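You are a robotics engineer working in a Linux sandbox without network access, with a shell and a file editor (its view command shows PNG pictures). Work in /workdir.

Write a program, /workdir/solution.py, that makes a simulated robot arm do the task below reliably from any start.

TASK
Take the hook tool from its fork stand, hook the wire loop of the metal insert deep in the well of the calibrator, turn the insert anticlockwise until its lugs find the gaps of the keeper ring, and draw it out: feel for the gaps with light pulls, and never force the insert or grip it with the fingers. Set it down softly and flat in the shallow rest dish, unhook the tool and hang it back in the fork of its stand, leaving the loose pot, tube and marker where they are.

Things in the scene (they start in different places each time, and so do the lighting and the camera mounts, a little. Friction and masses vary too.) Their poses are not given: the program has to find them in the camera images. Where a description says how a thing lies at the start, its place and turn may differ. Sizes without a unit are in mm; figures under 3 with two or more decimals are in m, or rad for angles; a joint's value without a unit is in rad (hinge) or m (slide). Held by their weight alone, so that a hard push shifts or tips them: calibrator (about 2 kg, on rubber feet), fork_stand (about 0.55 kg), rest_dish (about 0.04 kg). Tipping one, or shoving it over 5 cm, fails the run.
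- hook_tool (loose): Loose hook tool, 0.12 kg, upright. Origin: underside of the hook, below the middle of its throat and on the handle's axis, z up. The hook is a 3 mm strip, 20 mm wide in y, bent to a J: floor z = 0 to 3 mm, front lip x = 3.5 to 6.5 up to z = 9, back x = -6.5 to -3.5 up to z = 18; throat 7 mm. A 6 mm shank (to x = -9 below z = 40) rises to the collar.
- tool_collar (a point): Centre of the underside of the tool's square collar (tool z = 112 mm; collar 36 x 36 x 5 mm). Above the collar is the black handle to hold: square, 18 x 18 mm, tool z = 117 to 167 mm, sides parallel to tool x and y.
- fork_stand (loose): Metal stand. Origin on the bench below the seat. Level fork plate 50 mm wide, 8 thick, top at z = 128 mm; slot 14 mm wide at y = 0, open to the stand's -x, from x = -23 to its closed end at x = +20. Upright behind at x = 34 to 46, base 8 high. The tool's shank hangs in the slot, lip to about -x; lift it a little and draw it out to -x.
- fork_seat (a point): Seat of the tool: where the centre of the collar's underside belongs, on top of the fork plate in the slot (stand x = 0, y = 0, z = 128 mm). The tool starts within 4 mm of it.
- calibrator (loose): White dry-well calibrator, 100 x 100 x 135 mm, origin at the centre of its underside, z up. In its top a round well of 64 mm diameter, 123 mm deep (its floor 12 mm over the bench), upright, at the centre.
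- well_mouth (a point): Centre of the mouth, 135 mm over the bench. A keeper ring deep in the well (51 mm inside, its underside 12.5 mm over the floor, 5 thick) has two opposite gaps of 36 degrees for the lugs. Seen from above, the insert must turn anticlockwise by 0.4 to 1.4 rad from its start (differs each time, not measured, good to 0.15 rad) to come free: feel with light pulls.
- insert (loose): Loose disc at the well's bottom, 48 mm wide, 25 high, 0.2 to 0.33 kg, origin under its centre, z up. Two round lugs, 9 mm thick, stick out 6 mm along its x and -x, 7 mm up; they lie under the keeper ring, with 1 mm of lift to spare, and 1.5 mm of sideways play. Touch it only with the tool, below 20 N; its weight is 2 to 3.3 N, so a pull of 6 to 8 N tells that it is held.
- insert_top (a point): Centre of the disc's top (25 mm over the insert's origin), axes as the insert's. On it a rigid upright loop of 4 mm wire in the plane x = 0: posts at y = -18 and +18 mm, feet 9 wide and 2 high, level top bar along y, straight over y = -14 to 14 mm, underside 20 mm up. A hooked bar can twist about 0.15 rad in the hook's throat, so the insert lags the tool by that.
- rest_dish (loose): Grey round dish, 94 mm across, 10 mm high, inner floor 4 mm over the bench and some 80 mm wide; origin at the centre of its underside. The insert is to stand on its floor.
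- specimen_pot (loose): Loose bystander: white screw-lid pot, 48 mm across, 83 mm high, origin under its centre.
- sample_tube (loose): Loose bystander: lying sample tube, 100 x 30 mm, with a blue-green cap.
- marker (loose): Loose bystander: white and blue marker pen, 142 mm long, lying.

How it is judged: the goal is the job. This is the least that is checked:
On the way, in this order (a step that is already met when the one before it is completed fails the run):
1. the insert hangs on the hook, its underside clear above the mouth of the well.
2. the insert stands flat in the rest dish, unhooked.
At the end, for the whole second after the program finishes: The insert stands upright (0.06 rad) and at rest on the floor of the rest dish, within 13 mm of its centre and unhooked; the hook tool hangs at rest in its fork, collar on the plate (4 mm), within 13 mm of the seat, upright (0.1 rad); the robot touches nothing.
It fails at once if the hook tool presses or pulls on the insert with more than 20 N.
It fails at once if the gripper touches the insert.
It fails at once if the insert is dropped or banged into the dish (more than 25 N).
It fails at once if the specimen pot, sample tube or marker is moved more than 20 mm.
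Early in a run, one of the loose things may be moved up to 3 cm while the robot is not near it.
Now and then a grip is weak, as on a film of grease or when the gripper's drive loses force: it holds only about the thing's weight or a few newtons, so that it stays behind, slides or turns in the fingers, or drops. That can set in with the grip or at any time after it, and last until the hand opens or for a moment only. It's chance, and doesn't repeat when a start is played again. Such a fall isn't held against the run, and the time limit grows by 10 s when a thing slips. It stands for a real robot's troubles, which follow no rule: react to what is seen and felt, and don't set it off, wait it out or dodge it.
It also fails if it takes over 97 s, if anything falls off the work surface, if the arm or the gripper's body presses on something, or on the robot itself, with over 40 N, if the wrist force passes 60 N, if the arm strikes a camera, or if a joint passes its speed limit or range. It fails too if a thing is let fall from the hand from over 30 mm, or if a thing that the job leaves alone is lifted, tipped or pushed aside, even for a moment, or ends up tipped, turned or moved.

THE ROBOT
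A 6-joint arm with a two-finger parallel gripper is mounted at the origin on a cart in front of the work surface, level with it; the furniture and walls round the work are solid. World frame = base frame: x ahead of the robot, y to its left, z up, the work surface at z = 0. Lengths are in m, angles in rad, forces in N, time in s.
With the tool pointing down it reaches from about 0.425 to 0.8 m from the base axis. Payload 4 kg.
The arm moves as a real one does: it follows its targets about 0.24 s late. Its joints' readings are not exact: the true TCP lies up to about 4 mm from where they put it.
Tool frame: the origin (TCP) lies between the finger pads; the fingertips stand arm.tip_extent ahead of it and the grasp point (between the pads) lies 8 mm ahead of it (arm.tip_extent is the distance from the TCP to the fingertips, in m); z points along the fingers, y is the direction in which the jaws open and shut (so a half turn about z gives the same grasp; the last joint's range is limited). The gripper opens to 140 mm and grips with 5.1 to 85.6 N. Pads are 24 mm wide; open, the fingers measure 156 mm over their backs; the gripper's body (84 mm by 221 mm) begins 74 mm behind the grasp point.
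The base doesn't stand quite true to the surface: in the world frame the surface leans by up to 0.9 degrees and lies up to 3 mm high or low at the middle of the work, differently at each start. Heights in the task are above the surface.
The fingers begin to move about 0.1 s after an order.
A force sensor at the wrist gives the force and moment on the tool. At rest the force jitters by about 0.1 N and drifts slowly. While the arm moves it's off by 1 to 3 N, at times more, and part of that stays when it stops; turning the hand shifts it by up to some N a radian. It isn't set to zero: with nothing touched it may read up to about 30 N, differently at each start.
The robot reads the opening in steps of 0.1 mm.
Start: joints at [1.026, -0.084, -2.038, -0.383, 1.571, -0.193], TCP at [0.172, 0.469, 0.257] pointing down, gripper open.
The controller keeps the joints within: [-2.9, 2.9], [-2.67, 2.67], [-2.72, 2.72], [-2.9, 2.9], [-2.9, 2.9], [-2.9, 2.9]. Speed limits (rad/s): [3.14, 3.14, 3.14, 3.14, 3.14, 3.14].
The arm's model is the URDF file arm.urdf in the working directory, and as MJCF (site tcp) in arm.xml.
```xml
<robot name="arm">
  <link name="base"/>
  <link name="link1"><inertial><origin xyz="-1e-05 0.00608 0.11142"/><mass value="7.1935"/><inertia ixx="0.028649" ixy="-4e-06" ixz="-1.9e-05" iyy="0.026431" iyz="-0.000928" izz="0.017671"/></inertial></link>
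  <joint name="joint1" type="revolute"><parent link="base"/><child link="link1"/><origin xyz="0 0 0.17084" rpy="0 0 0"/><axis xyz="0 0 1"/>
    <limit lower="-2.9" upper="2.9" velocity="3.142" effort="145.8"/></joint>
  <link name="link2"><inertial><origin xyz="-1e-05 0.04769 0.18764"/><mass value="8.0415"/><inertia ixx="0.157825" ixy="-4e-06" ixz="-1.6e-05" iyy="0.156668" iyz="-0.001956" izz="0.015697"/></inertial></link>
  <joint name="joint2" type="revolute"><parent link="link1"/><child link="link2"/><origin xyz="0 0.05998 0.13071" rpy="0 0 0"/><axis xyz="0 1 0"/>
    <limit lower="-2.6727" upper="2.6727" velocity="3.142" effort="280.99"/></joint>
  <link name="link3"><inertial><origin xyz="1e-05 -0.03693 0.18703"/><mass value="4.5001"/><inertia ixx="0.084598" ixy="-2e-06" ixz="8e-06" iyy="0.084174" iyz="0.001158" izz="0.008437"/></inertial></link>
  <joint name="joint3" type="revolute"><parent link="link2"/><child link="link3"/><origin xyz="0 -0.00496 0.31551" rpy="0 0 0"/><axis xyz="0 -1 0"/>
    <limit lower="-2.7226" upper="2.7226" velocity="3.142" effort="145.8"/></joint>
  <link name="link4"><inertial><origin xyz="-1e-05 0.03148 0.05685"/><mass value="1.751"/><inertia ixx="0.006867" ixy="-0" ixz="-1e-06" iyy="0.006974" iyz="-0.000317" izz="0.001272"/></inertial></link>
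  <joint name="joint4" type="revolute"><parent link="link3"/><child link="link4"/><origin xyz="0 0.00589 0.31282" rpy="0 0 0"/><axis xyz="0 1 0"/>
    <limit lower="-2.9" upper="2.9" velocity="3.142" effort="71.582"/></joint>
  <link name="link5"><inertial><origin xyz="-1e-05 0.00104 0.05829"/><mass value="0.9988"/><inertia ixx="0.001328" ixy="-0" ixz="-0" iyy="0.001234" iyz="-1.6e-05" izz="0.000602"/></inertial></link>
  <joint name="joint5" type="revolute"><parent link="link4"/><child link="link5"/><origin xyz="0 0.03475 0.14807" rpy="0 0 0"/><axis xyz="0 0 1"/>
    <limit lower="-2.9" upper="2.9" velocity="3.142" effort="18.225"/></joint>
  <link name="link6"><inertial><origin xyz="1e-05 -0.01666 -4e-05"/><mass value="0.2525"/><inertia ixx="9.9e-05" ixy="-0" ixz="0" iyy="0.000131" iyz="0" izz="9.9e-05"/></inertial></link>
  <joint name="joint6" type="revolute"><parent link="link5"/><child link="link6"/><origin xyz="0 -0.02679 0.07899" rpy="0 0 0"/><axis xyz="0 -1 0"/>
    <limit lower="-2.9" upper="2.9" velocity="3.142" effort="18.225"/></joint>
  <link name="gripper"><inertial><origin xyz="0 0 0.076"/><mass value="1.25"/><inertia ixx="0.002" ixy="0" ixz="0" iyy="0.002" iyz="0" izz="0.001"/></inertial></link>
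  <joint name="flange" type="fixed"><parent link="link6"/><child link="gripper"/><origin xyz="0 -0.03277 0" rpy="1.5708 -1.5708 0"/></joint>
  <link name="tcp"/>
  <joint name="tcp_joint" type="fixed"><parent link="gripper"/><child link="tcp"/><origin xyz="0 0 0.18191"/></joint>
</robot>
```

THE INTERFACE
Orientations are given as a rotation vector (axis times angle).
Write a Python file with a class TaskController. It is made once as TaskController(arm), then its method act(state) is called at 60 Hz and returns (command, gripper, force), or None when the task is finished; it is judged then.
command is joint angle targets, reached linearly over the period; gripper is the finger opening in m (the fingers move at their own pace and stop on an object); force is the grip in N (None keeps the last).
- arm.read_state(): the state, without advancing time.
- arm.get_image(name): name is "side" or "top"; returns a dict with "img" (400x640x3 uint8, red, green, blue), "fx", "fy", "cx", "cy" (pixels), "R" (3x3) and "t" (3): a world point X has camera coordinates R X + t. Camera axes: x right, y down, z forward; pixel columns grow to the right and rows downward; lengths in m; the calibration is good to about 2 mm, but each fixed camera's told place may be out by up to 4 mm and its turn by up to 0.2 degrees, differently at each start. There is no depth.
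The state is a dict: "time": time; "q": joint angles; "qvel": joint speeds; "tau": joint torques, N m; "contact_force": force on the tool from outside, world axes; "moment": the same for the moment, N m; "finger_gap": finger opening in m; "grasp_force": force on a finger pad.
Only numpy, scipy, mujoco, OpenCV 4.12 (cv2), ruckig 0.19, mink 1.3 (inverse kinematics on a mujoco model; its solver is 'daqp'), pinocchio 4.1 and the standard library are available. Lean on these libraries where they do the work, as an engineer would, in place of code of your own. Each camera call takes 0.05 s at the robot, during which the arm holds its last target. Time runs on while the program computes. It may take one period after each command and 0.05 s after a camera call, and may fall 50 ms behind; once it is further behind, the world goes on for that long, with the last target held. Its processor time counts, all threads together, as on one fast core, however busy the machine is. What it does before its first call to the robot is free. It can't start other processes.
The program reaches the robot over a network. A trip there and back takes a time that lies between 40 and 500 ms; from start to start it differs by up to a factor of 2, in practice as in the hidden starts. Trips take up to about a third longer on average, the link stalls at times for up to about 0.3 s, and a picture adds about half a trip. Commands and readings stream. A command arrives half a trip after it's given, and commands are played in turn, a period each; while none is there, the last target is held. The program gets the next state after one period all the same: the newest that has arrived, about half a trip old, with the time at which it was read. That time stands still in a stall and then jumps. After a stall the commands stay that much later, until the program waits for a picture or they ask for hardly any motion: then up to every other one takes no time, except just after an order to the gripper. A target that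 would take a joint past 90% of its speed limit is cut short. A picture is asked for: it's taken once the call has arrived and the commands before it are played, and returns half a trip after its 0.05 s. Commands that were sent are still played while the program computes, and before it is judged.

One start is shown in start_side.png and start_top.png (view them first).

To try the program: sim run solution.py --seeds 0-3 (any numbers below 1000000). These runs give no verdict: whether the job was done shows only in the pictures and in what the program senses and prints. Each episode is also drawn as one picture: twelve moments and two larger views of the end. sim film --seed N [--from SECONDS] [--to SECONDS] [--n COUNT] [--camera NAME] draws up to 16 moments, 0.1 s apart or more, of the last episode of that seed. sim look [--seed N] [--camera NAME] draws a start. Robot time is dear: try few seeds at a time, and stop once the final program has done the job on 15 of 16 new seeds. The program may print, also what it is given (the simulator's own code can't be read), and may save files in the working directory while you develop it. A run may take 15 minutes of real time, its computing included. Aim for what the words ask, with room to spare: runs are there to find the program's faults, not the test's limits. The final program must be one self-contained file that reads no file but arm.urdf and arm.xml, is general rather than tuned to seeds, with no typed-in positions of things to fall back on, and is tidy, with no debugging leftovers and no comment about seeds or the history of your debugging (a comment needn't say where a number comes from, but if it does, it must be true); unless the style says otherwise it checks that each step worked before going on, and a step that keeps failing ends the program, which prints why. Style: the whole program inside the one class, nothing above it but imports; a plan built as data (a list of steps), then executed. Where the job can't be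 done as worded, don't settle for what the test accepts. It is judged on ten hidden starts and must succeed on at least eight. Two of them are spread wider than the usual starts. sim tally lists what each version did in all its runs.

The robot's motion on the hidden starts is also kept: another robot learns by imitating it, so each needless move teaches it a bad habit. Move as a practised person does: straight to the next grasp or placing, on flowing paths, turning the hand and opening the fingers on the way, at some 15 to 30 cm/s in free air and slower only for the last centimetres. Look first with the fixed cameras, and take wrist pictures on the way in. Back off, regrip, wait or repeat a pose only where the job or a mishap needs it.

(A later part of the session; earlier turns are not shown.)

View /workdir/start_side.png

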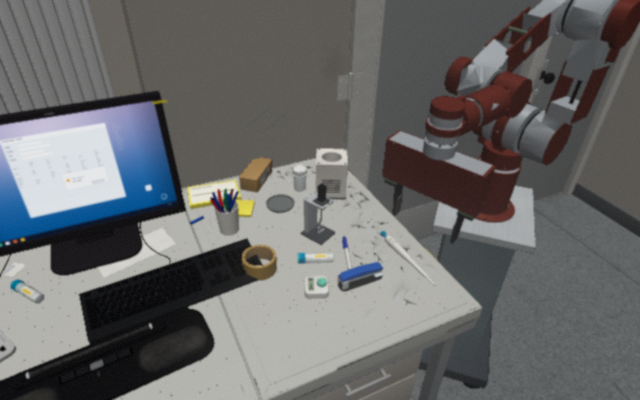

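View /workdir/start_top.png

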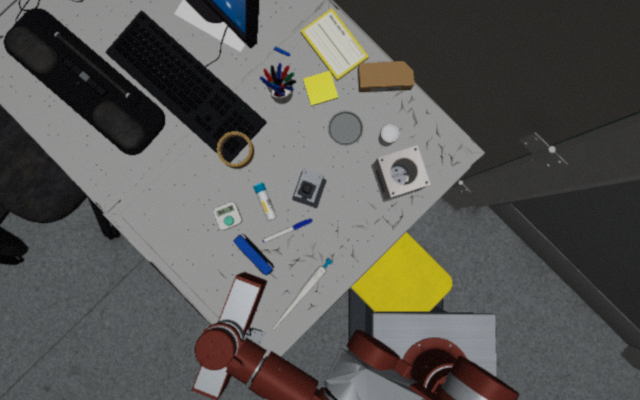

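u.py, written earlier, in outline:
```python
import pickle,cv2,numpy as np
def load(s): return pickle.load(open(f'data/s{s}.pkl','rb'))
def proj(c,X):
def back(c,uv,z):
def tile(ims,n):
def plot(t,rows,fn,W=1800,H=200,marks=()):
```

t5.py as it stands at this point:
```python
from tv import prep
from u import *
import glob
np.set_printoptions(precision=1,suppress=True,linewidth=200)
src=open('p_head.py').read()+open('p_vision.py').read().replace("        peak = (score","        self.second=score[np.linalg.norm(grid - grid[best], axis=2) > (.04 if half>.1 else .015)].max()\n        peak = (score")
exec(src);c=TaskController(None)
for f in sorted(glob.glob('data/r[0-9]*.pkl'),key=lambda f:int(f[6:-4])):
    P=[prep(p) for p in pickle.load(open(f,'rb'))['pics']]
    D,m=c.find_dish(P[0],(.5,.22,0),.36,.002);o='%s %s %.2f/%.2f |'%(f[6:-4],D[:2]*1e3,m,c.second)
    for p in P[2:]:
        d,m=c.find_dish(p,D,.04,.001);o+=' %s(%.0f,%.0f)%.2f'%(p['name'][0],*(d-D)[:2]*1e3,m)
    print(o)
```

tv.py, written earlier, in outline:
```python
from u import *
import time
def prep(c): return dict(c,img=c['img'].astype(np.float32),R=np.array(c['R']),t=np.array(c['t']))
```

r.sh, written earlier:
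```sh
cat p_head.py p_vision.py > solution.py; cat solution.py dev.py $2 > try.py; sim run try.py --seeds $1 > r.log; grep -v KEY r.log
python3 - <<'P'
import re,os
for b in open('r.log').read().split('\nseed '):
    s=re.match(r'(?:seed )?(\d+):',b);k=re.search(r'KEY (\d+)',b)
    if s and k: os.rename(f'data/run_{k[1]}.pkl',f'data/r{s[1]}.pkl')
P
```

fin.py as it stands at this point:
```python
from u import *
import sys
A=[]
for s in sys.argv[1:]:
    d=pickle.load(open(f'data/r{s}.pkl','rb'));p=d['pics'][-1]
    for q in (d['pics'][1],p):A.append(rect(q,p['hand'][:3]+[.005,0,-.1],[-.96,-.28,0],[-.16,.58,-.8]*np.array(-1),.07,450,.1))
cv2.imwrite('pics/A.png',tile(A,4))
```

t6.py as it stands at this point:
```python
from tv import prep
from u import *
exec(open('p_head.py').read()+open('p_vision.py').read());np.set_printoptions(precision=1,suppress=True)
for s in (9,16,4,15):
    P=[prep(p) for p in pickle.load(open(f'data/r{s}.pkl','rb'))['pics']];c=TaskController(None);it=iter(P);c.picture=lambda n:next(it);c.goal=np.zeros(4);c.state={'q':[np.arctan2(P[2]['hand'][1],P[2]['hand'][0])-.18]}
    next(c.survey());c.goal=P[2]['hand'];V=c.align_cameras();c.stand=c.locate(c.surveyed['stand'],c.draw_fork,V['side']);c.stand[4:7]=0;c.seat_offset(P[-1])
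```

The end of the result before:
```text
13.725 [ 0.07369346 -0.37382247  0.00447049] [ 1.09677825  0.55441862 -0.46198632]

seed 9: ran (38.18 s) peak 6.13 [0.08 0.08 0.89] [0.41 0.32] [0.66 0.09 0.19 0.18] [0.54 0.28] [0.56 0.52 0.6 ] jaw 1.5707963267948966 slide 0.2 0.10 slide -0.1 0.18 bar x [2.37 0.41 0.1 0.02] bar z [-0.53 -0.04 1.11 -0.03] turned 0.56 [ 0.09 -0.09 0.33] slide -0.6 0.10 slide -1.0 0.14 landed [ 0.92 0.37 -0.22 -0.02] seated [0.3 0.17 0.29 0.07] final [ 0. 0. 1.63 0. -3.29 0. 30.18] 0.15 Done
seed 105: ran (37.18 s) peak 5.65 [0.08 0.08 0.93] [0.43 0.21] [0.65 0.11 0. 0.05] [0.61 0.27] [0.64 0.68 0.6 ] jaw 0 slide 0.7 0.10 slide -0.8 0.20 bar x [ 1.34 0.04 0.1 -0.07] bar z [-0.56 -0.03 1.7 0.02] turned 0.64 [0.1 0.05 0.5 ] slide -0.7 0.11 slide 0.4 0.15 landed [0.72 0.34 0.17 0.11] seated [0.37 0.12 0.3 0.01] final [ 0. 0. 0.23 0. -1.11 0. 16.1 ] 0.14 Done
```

```bash
cd /workdir; grep -n 'DBG\|print' solution.py; awk 'length>120' solution.py; sim run solution.py --seeds 2000-2015 > f.log; grep -v 'drawn\|printed' f.log | sed 's/peaks.*{/{/' | tr -d '\n' | sed 's/seed/\nseed/g; s/  */ /g; s/of it while the program computed//g'; echo; sim tally | tail -3
cat > ends.py <<'E'
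from u import *
import re,sys
F=re.findall(r'picture: (\S+)',open(sys.argv[1]).read());A=[]
for f in F:
    im=cv2.resize(cv2.imread(f)[820:980,800:1000],None,fx=2.45,fy=2.45,interpolation=cv2.INTER_CUBIC);cv2.putText(im,f.split('_')[-1][:-4],(5,20),0,.7,(0,255,0),2);A.append(im)
cv2.imwrite('pics/A.png',tile(A,4))
cv2.imwrite('pics/B.png',tile([cv2.resize(cv2.imread(f)[770:950,250:475],None,fx=2.2,fy=2.2,interpolation=cv2.INTER_CUBIC) for f in F],4))
E
python3 ends.py f.log
```

View /workdir/pics/A.png

View /workdir/pics/B.png

```text
99:                    print(f"Stopped at '{name}': {setback}.")
101:                print(f"At '{name}': {setback}; going on from '{setback.resume}'.")
103:        print("Done: the insert stands in the dish and the tool hangs in its fork.")

seed 2000: ran (38.4 s, 0.72 s ) {'wrist_N': 8.92, 'joint_speed': 0.29} Done: the insert stands in the dish and the tool hangs in its fork.
seed 2001: ran (38.93 s, 0.65 s ) {'wrist_N': 7.6, 'joint_speed': 0.3} Done: the insert stands in the dish and the tool hangs in its fork.
seed 2002: ran (37.27 s, 0.71 s ) {'wrist_N': 5.77, 'joint_speed': 0.3} Done: the insert stands in the dish and the tool hangs in its fork.
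seed 2003: ran (36.91 s, 0.7 s ) {'wrist_N': 5.36, 'joint_speed': 0.33} Done: the insert stands in the dish and the tool hangs in its fork.
seed 2004: ran (37.61 s, 0.63 s ) {'wrist_N': 5.43, 'joint_speed': 0.41} Done: the insert stands in the dish and the tool hangs in its fork.
seed 2005: ran (39.89 s, 0.65 s ) {'wrist_N': 5.16, 'joint_speed': 0.29} At 'take the tool': the grip on the tool is weak; going on from 'take the tool'. Done: the insert stands in the dish and the tool hangs in its fork.
seed 2006: ran (38.19 s, 0.69 s ) {'wrist_N': 5.19, 'joint_speed': 0.34} Done: the insert stands in the dish and the tool hangs in its fork.
seed 2007: ran (37.9 s, 0.71 s ) {'wrist_N': 8.31, 'joint_speed': 0.35} Done: the insert stands in the dish and the tool hangs in its fork.
seed 2008: ran (36.65 s, 0.71 s ) {'wrist_N': 5.1, 'joint_speed': 0.25} Done: the insert stands in the dish and the tool hangs in its fork.
seed 2009: ran (37.95 s, 0.74 s ) {'wrist_N': 5.09, 'joint_speed': 0.37} Done: the insert stands in the dish and the tool hangs in its fork.
seed 2010: ran (39.03 s, 0.7 s ) {'wrist_N': 5.29, 'joint_speed': 0.29} Done: the insert stands in the dish and the tool hangs in its fork.
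seed 2011: ran (39.63 s, 0.68 s ) {'wrist_N': 5.24, 'joint_speed': 0.28} At 'hook the loop': the grip is too poor to lift the insert; going on from 'hook the loop'. Done: the insert stands in the dish and the tool hangs in its fork.
seed 2012: ran (36.94 s, 0.69 s ) {'wrist_N': 5.0, 'joint_speed': 0.4} Done: the insert stands in the dish and the tool hangs in its fork.
seed 2013: ran (37.33 s, 0.61 s ) {'wrist_N': 5.98, 'joint_speed': 0.38} Done: the insert stands in the dish and the tool hangs in its fork.
seed 2014: ran (36.67 s, 0.7 s ) {'wrist_N': 5.03, 'joint_speed': 0.37} Done: the insert stands in the dish and the tool hangs in its fork.
seed 2015: ran (35.7 s, 0.66 s ) {'wrist_N': 5.31, 'joint_speed': 0.28} Done: the insert stands in the dish and the tool hangs in its fork.16 run
version 12, try.py: 3 runs, on seeds 9,17,102; peak wrist force 6 N, highest fall 2 mm, largest shift of a thing to be left alone 0 mm
version 13, try.py: 2 runs, on seeds 9,105; peak wrist force 6 N, highest fall 2 mm, largest shift of a thing to be left alone 0 mm
version 14, solution.py as it stands: 16 runs, on seeds 2000-2015; peak wrist force 9 N, highest fall 2 mm, largest shift of a thing to be left alone 0 mm
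```

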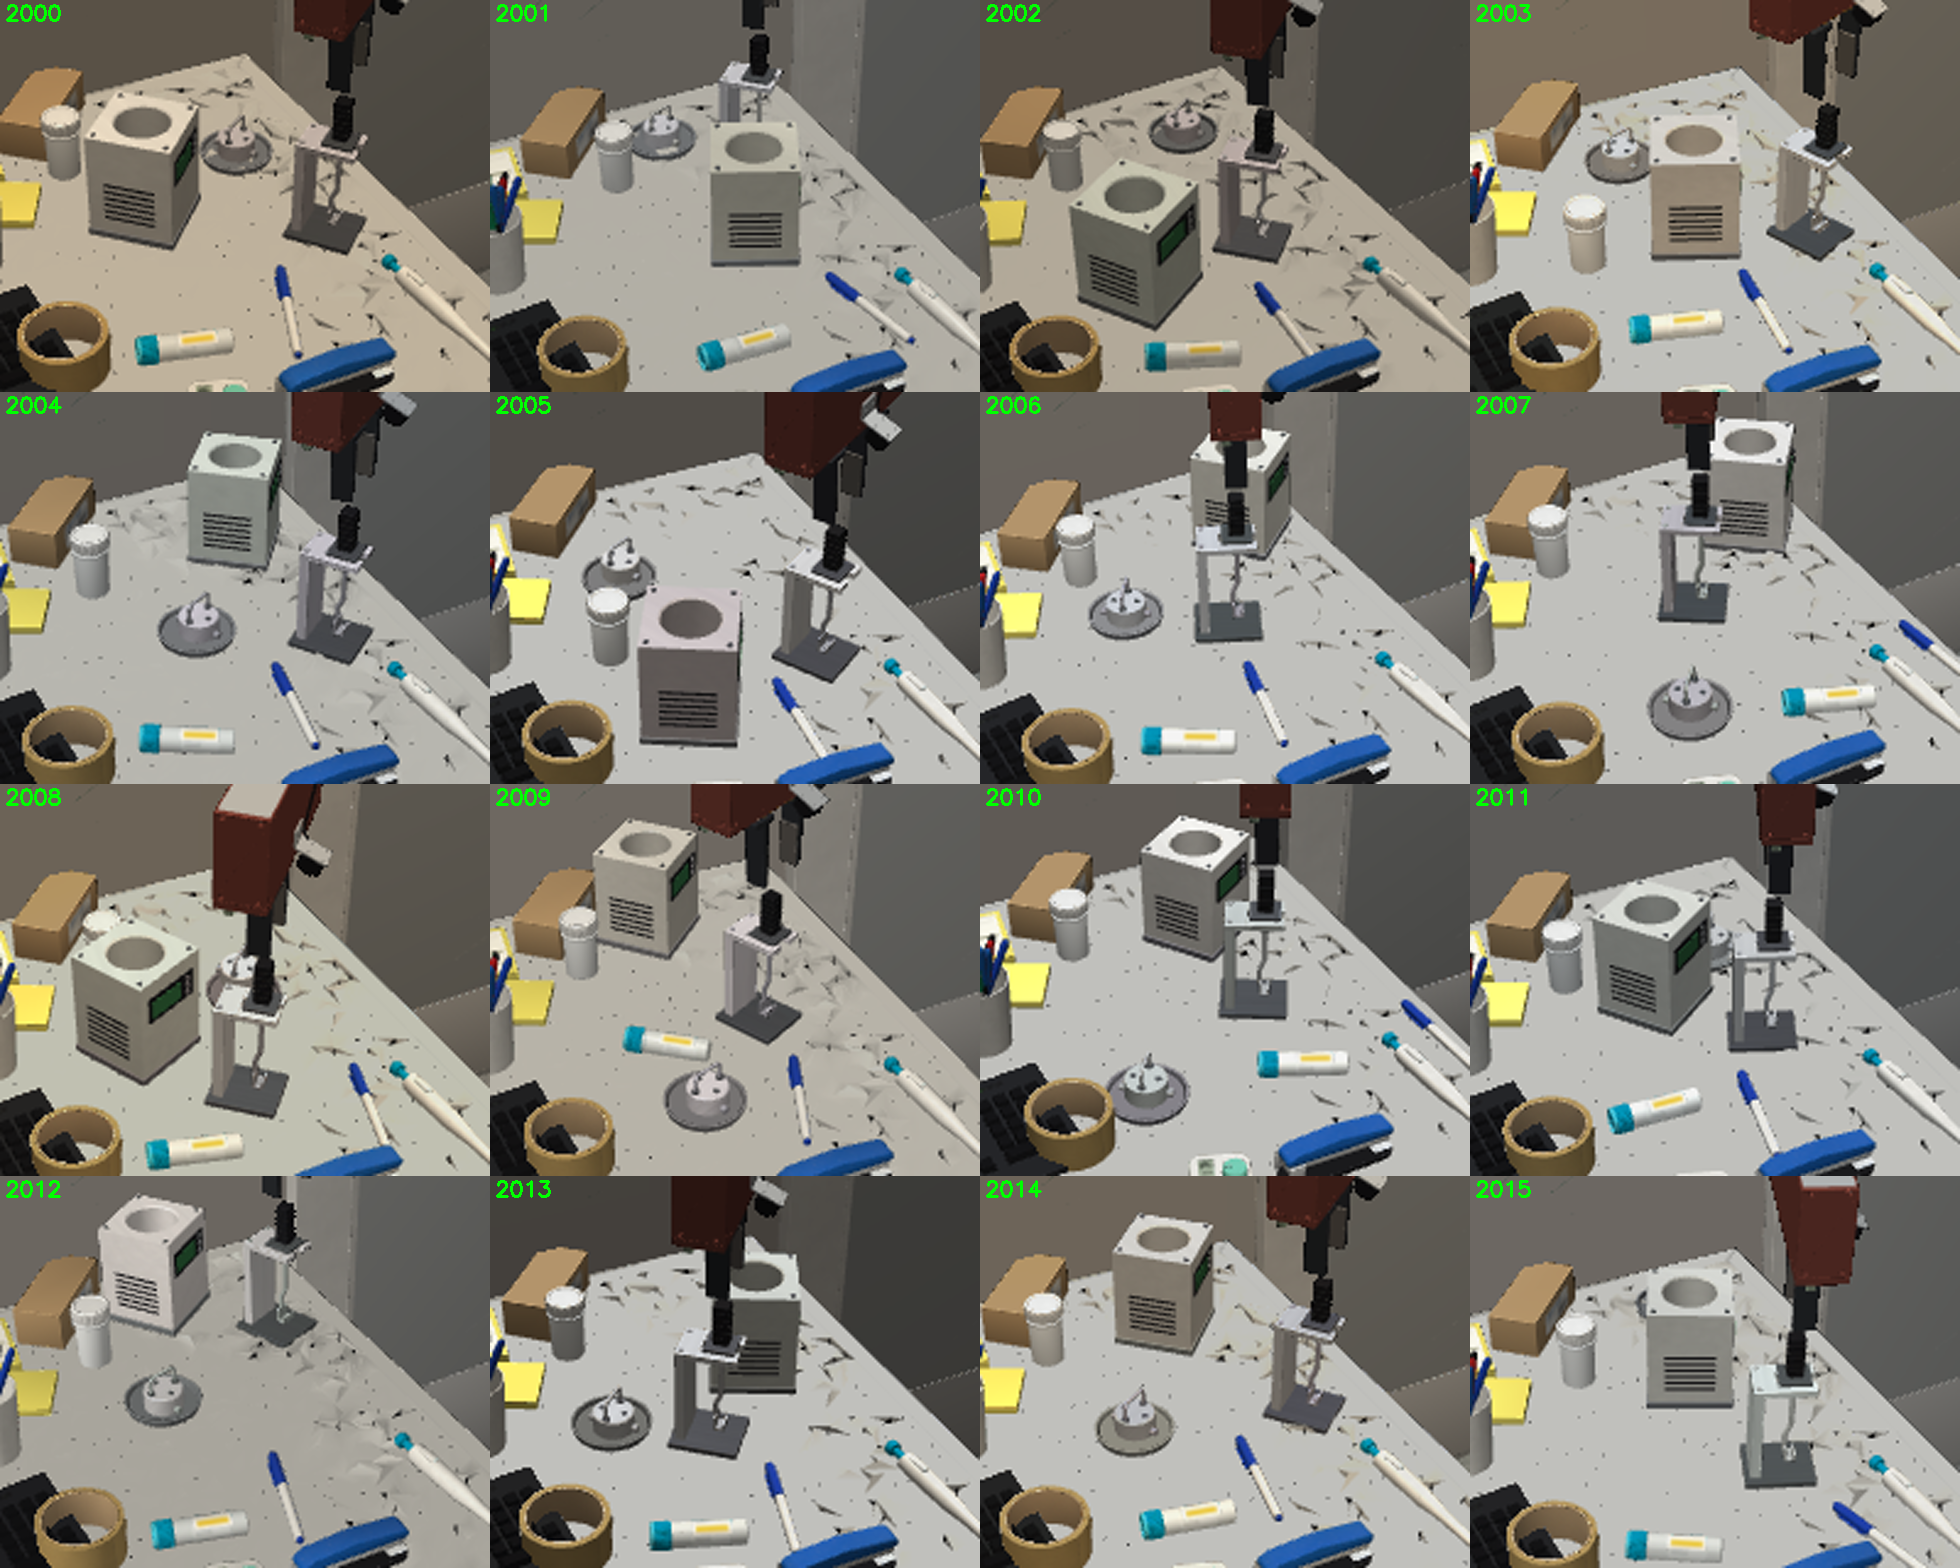

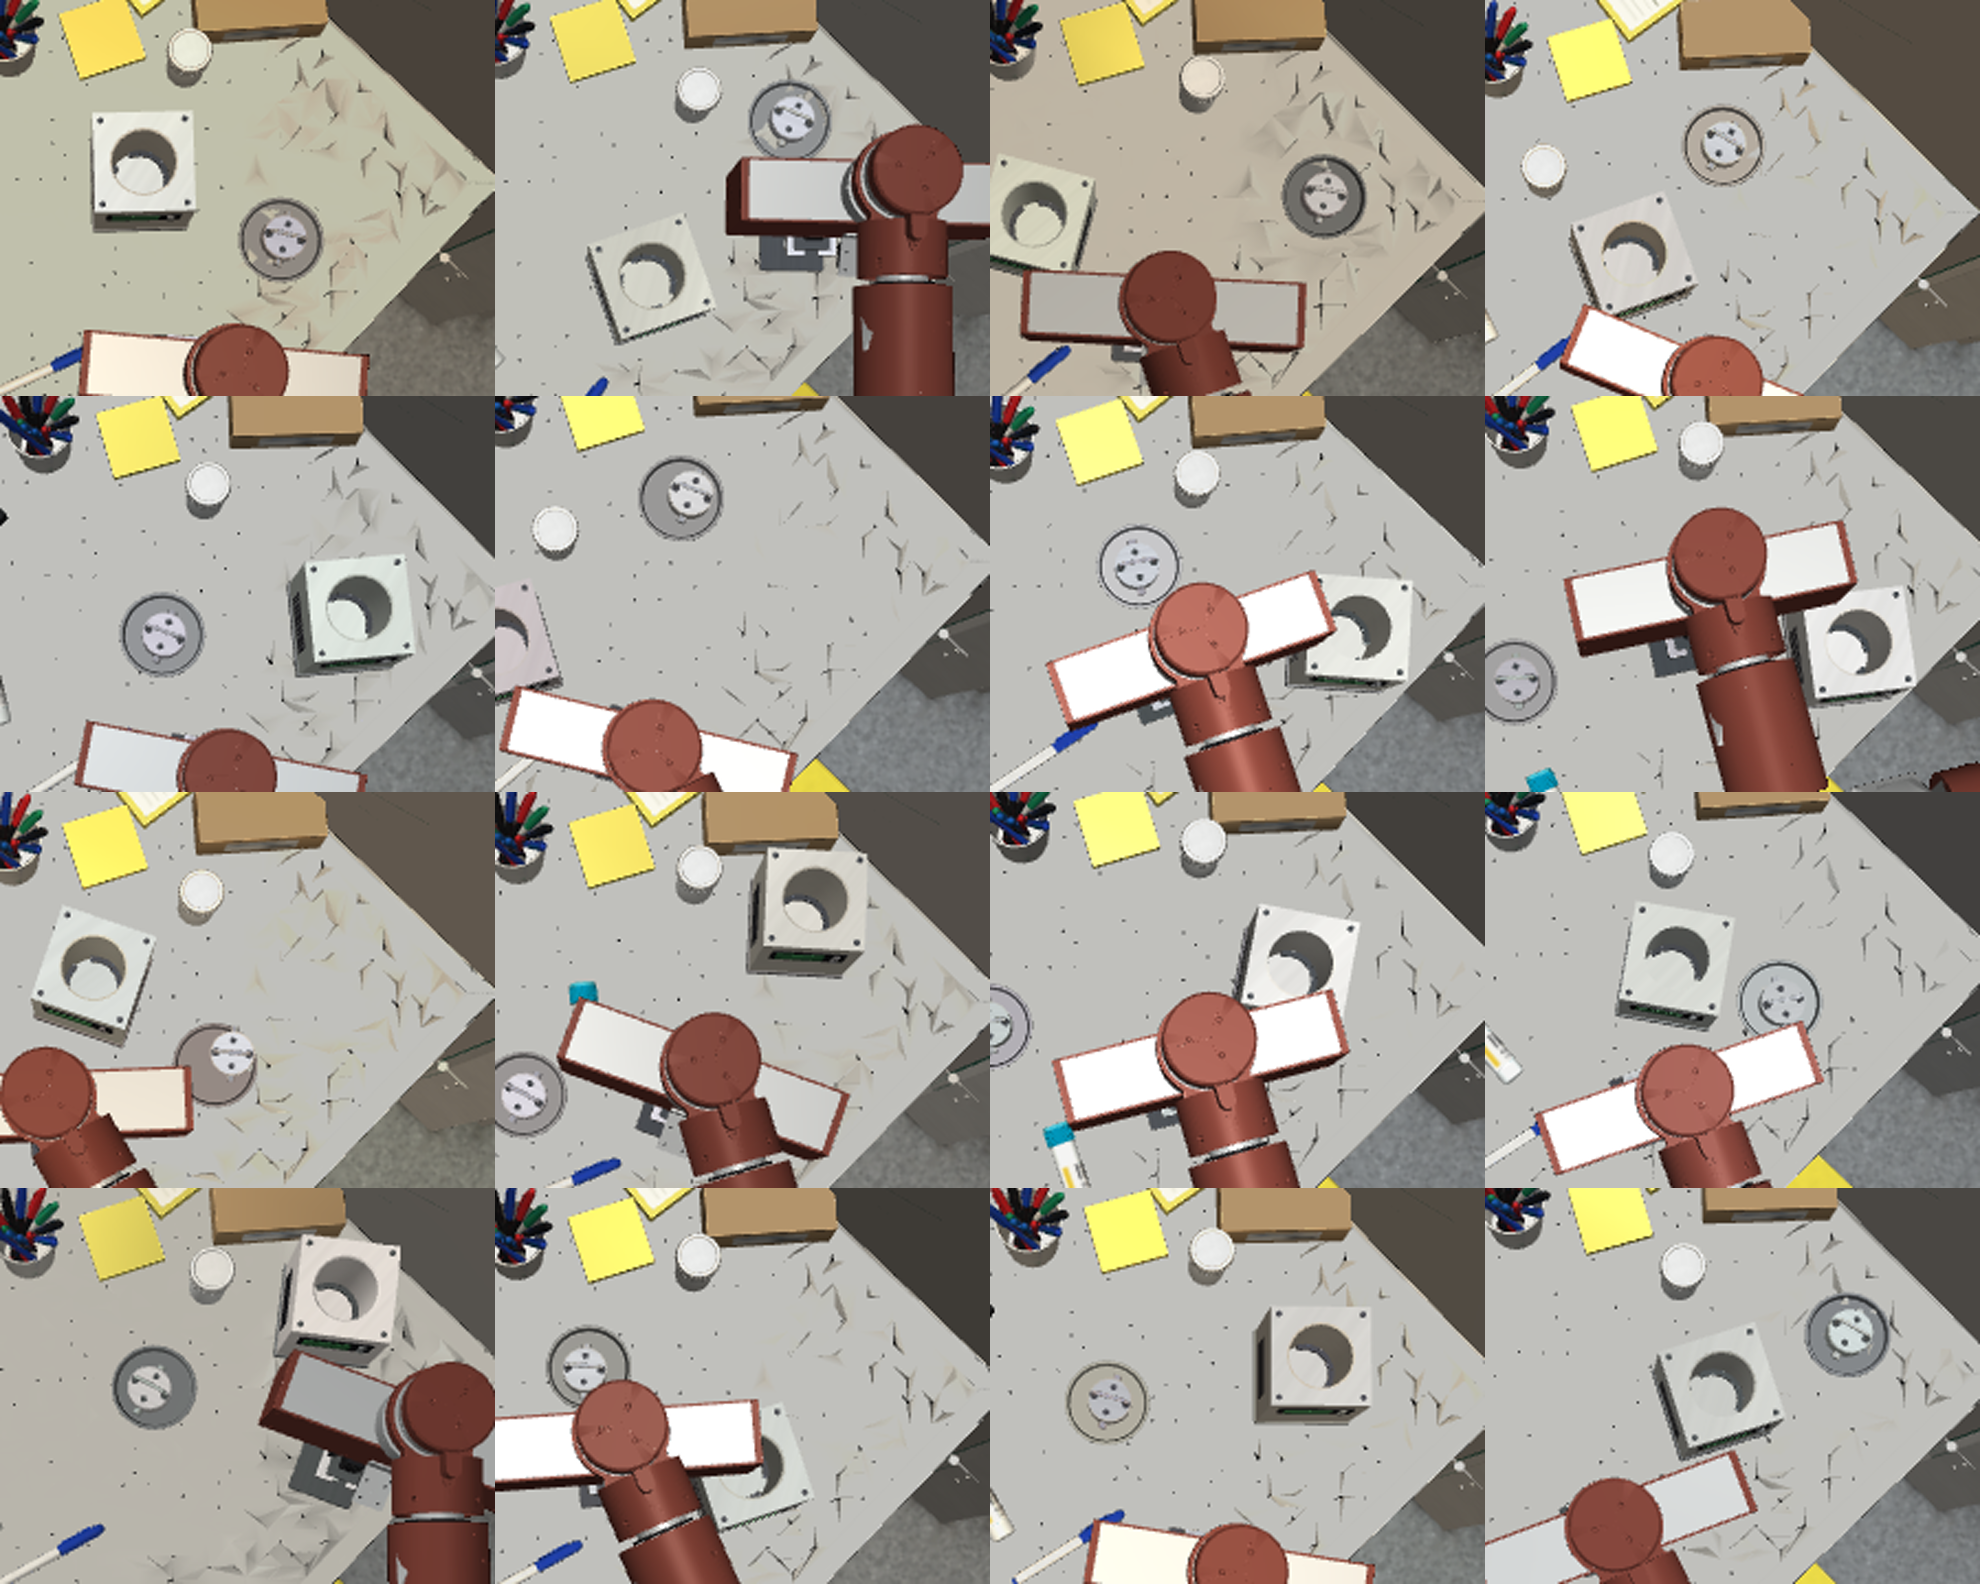

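```bash
cd /workdir; sh r.sh 2005,2008,2012 > o.log 2>&1; grep -E 'ran|jaw|dish|==|landed|unhooked' o.log | tr -d '\n' | sed 's/seed/\nseed/g; s/  */ /g'; echo; python3 t5.py | tail -3; python3 - <<'E'
from tv import prep
from u import *
exec(open('solution.py').read());c=TaskController(None);A=[]
for s in (2005,2008,2012):
    P=pickle.load(open(f'data/r{s}.pkl','rb'))['pics'];D,m=c.find_dish(prep(P[0]),(.5,.22,0),.36,.002)
    T=[p for p in P if p['name']=='top'][:4]+[p for p in P if p['name']=='side'][-4:]
    A+=[rect(p,D+[0,0,.008],[0,-1,0],[1,0,0],.092,245,.1) for p in T]
cv2.imwrite('pics/A.png',tile(A,8))
E
```

View /workdir/pics/A.png

```text

seed 2005: ran (37.53 s, 0.64 s of it while the program computed) == 0.0 survey [0.11 0.14 0.99] [0.36 0.27] [0.48 0.41 0.28 0.27] [0.63 0.2 ] [0.92 0.96 0.88] jaw 0 == 0.9 go to the tool dish top [16.55 17.8 0. ] 1.0 == 2.9 take the tool == 5.5 go to the well dish top [16.22 17.86 0. ] 1.0 == 8.7 enter the well == 11.0 hook the loop == 15.2 find the gaps dish top [16.18 17.83 0. ] 1.0 == 20.8 draw the insert out dish side [17.66 10. 0. ] 0.77 == 25.6 set the insert down landed [ 0.46 -0.01 1.54 0.05] == 27.9 unhook unhooked [ 0.01 -0.03 0.93] == 29.0 hang the tool up == 34.8 let go Done: the insert stands in the dish and the tool hangs in its fork.
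seed 2008: ran (48.3 s, 0.73 s of it while the program computed) == 0.0 survey [0.1 0.12 0.99] [0.43 0.35] [ 0.58 0.31 -0.34 -0.41] [0.51 0.16] [0.84 0.8 0.88] jaw 0 == 0.9 go to the tool == 2.9 take the tool == 5.6 go to the well == 8.8 enter the well == 11.1 hook the loop == 15.8 find the gaps == 26.1 hook the loop == 28.4 find the gaps == 32.8 draw the insert out == 36.9 set the insert down landed [0.2 0.16 3.81 0.06] == 38.9 unhook unhooked [ 0.02 -0. -0.15] == 39.9 hang the tool up == 45.5 let go Done: the insert stands in the dish and the tool hangs in its fork.
seed 2012: ran (36.92 s, 0.63 s of it while the program computed) == 0.0 survey [0.13 0.15 1. ] [0.47 0.08] [ 0.65 0.08 -0.14 -0.16] [0.56 0.25] [0.88 0.92 0.84] jaw 0 == 0.8 go to the tool dish top [ 0.17 -0.06 0. ] 1.0 == 3.5 take the tool dish side [15. 26.43 0. ] 1.0 == 6.0 go to the well dish top [15.04 20.01 0. ] 1.0 == 9.1 enter the well == 11.3 hook the loop == 15.3 find the gaps dish top [15.09 20.05 0. ] 1.0 == 20.7 draw the insert out dish side [13.87 28.37 0. ] 0.92 == 25.0 set the insert down landed [ 0.53 0.25 -1.14 -0.02] == 27.4 unhook unhooked [0.01 0. 0.92] == 28.5 hang the tool up == 34.0 let go Done: the insert stands in the dish and the tool hangs in its fork.
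2005 [627.6 199.9] 0.99/0.50 | t(16,18)1.00 s(6,16)0.78 s(6,16)0.79 t(16,18)1.00 s(8,16)0.77 t(16,18)1.00 s(6,16)0.78 s(9,10)0.77 s(9,10)0.56
2008 [505.7 162.8] 0.99/0.49 | t(0,-0)0.91 s(2,6)0.53 s(-7,7)0.44 t(-25,4)0.26 s(-6,20)0.44 t(-13,22)0.48 s(-6,20)0.45 s(-7,20)0.44 t(-13,22)0.48 s(-7,20)0.45 s(33,-13)0.52 s(-8,23)0.42
2012 [555.5 246.6] 1.00/0.50 | t(0,-0)1.00 s(-2,17)0.99 s(13,36)0.99 t(15,20)1.00 s(13,36)0.99 t(15,20)1.00 s(13,36)1.00 s(12,37)0.90 s(14,34)0.87
```

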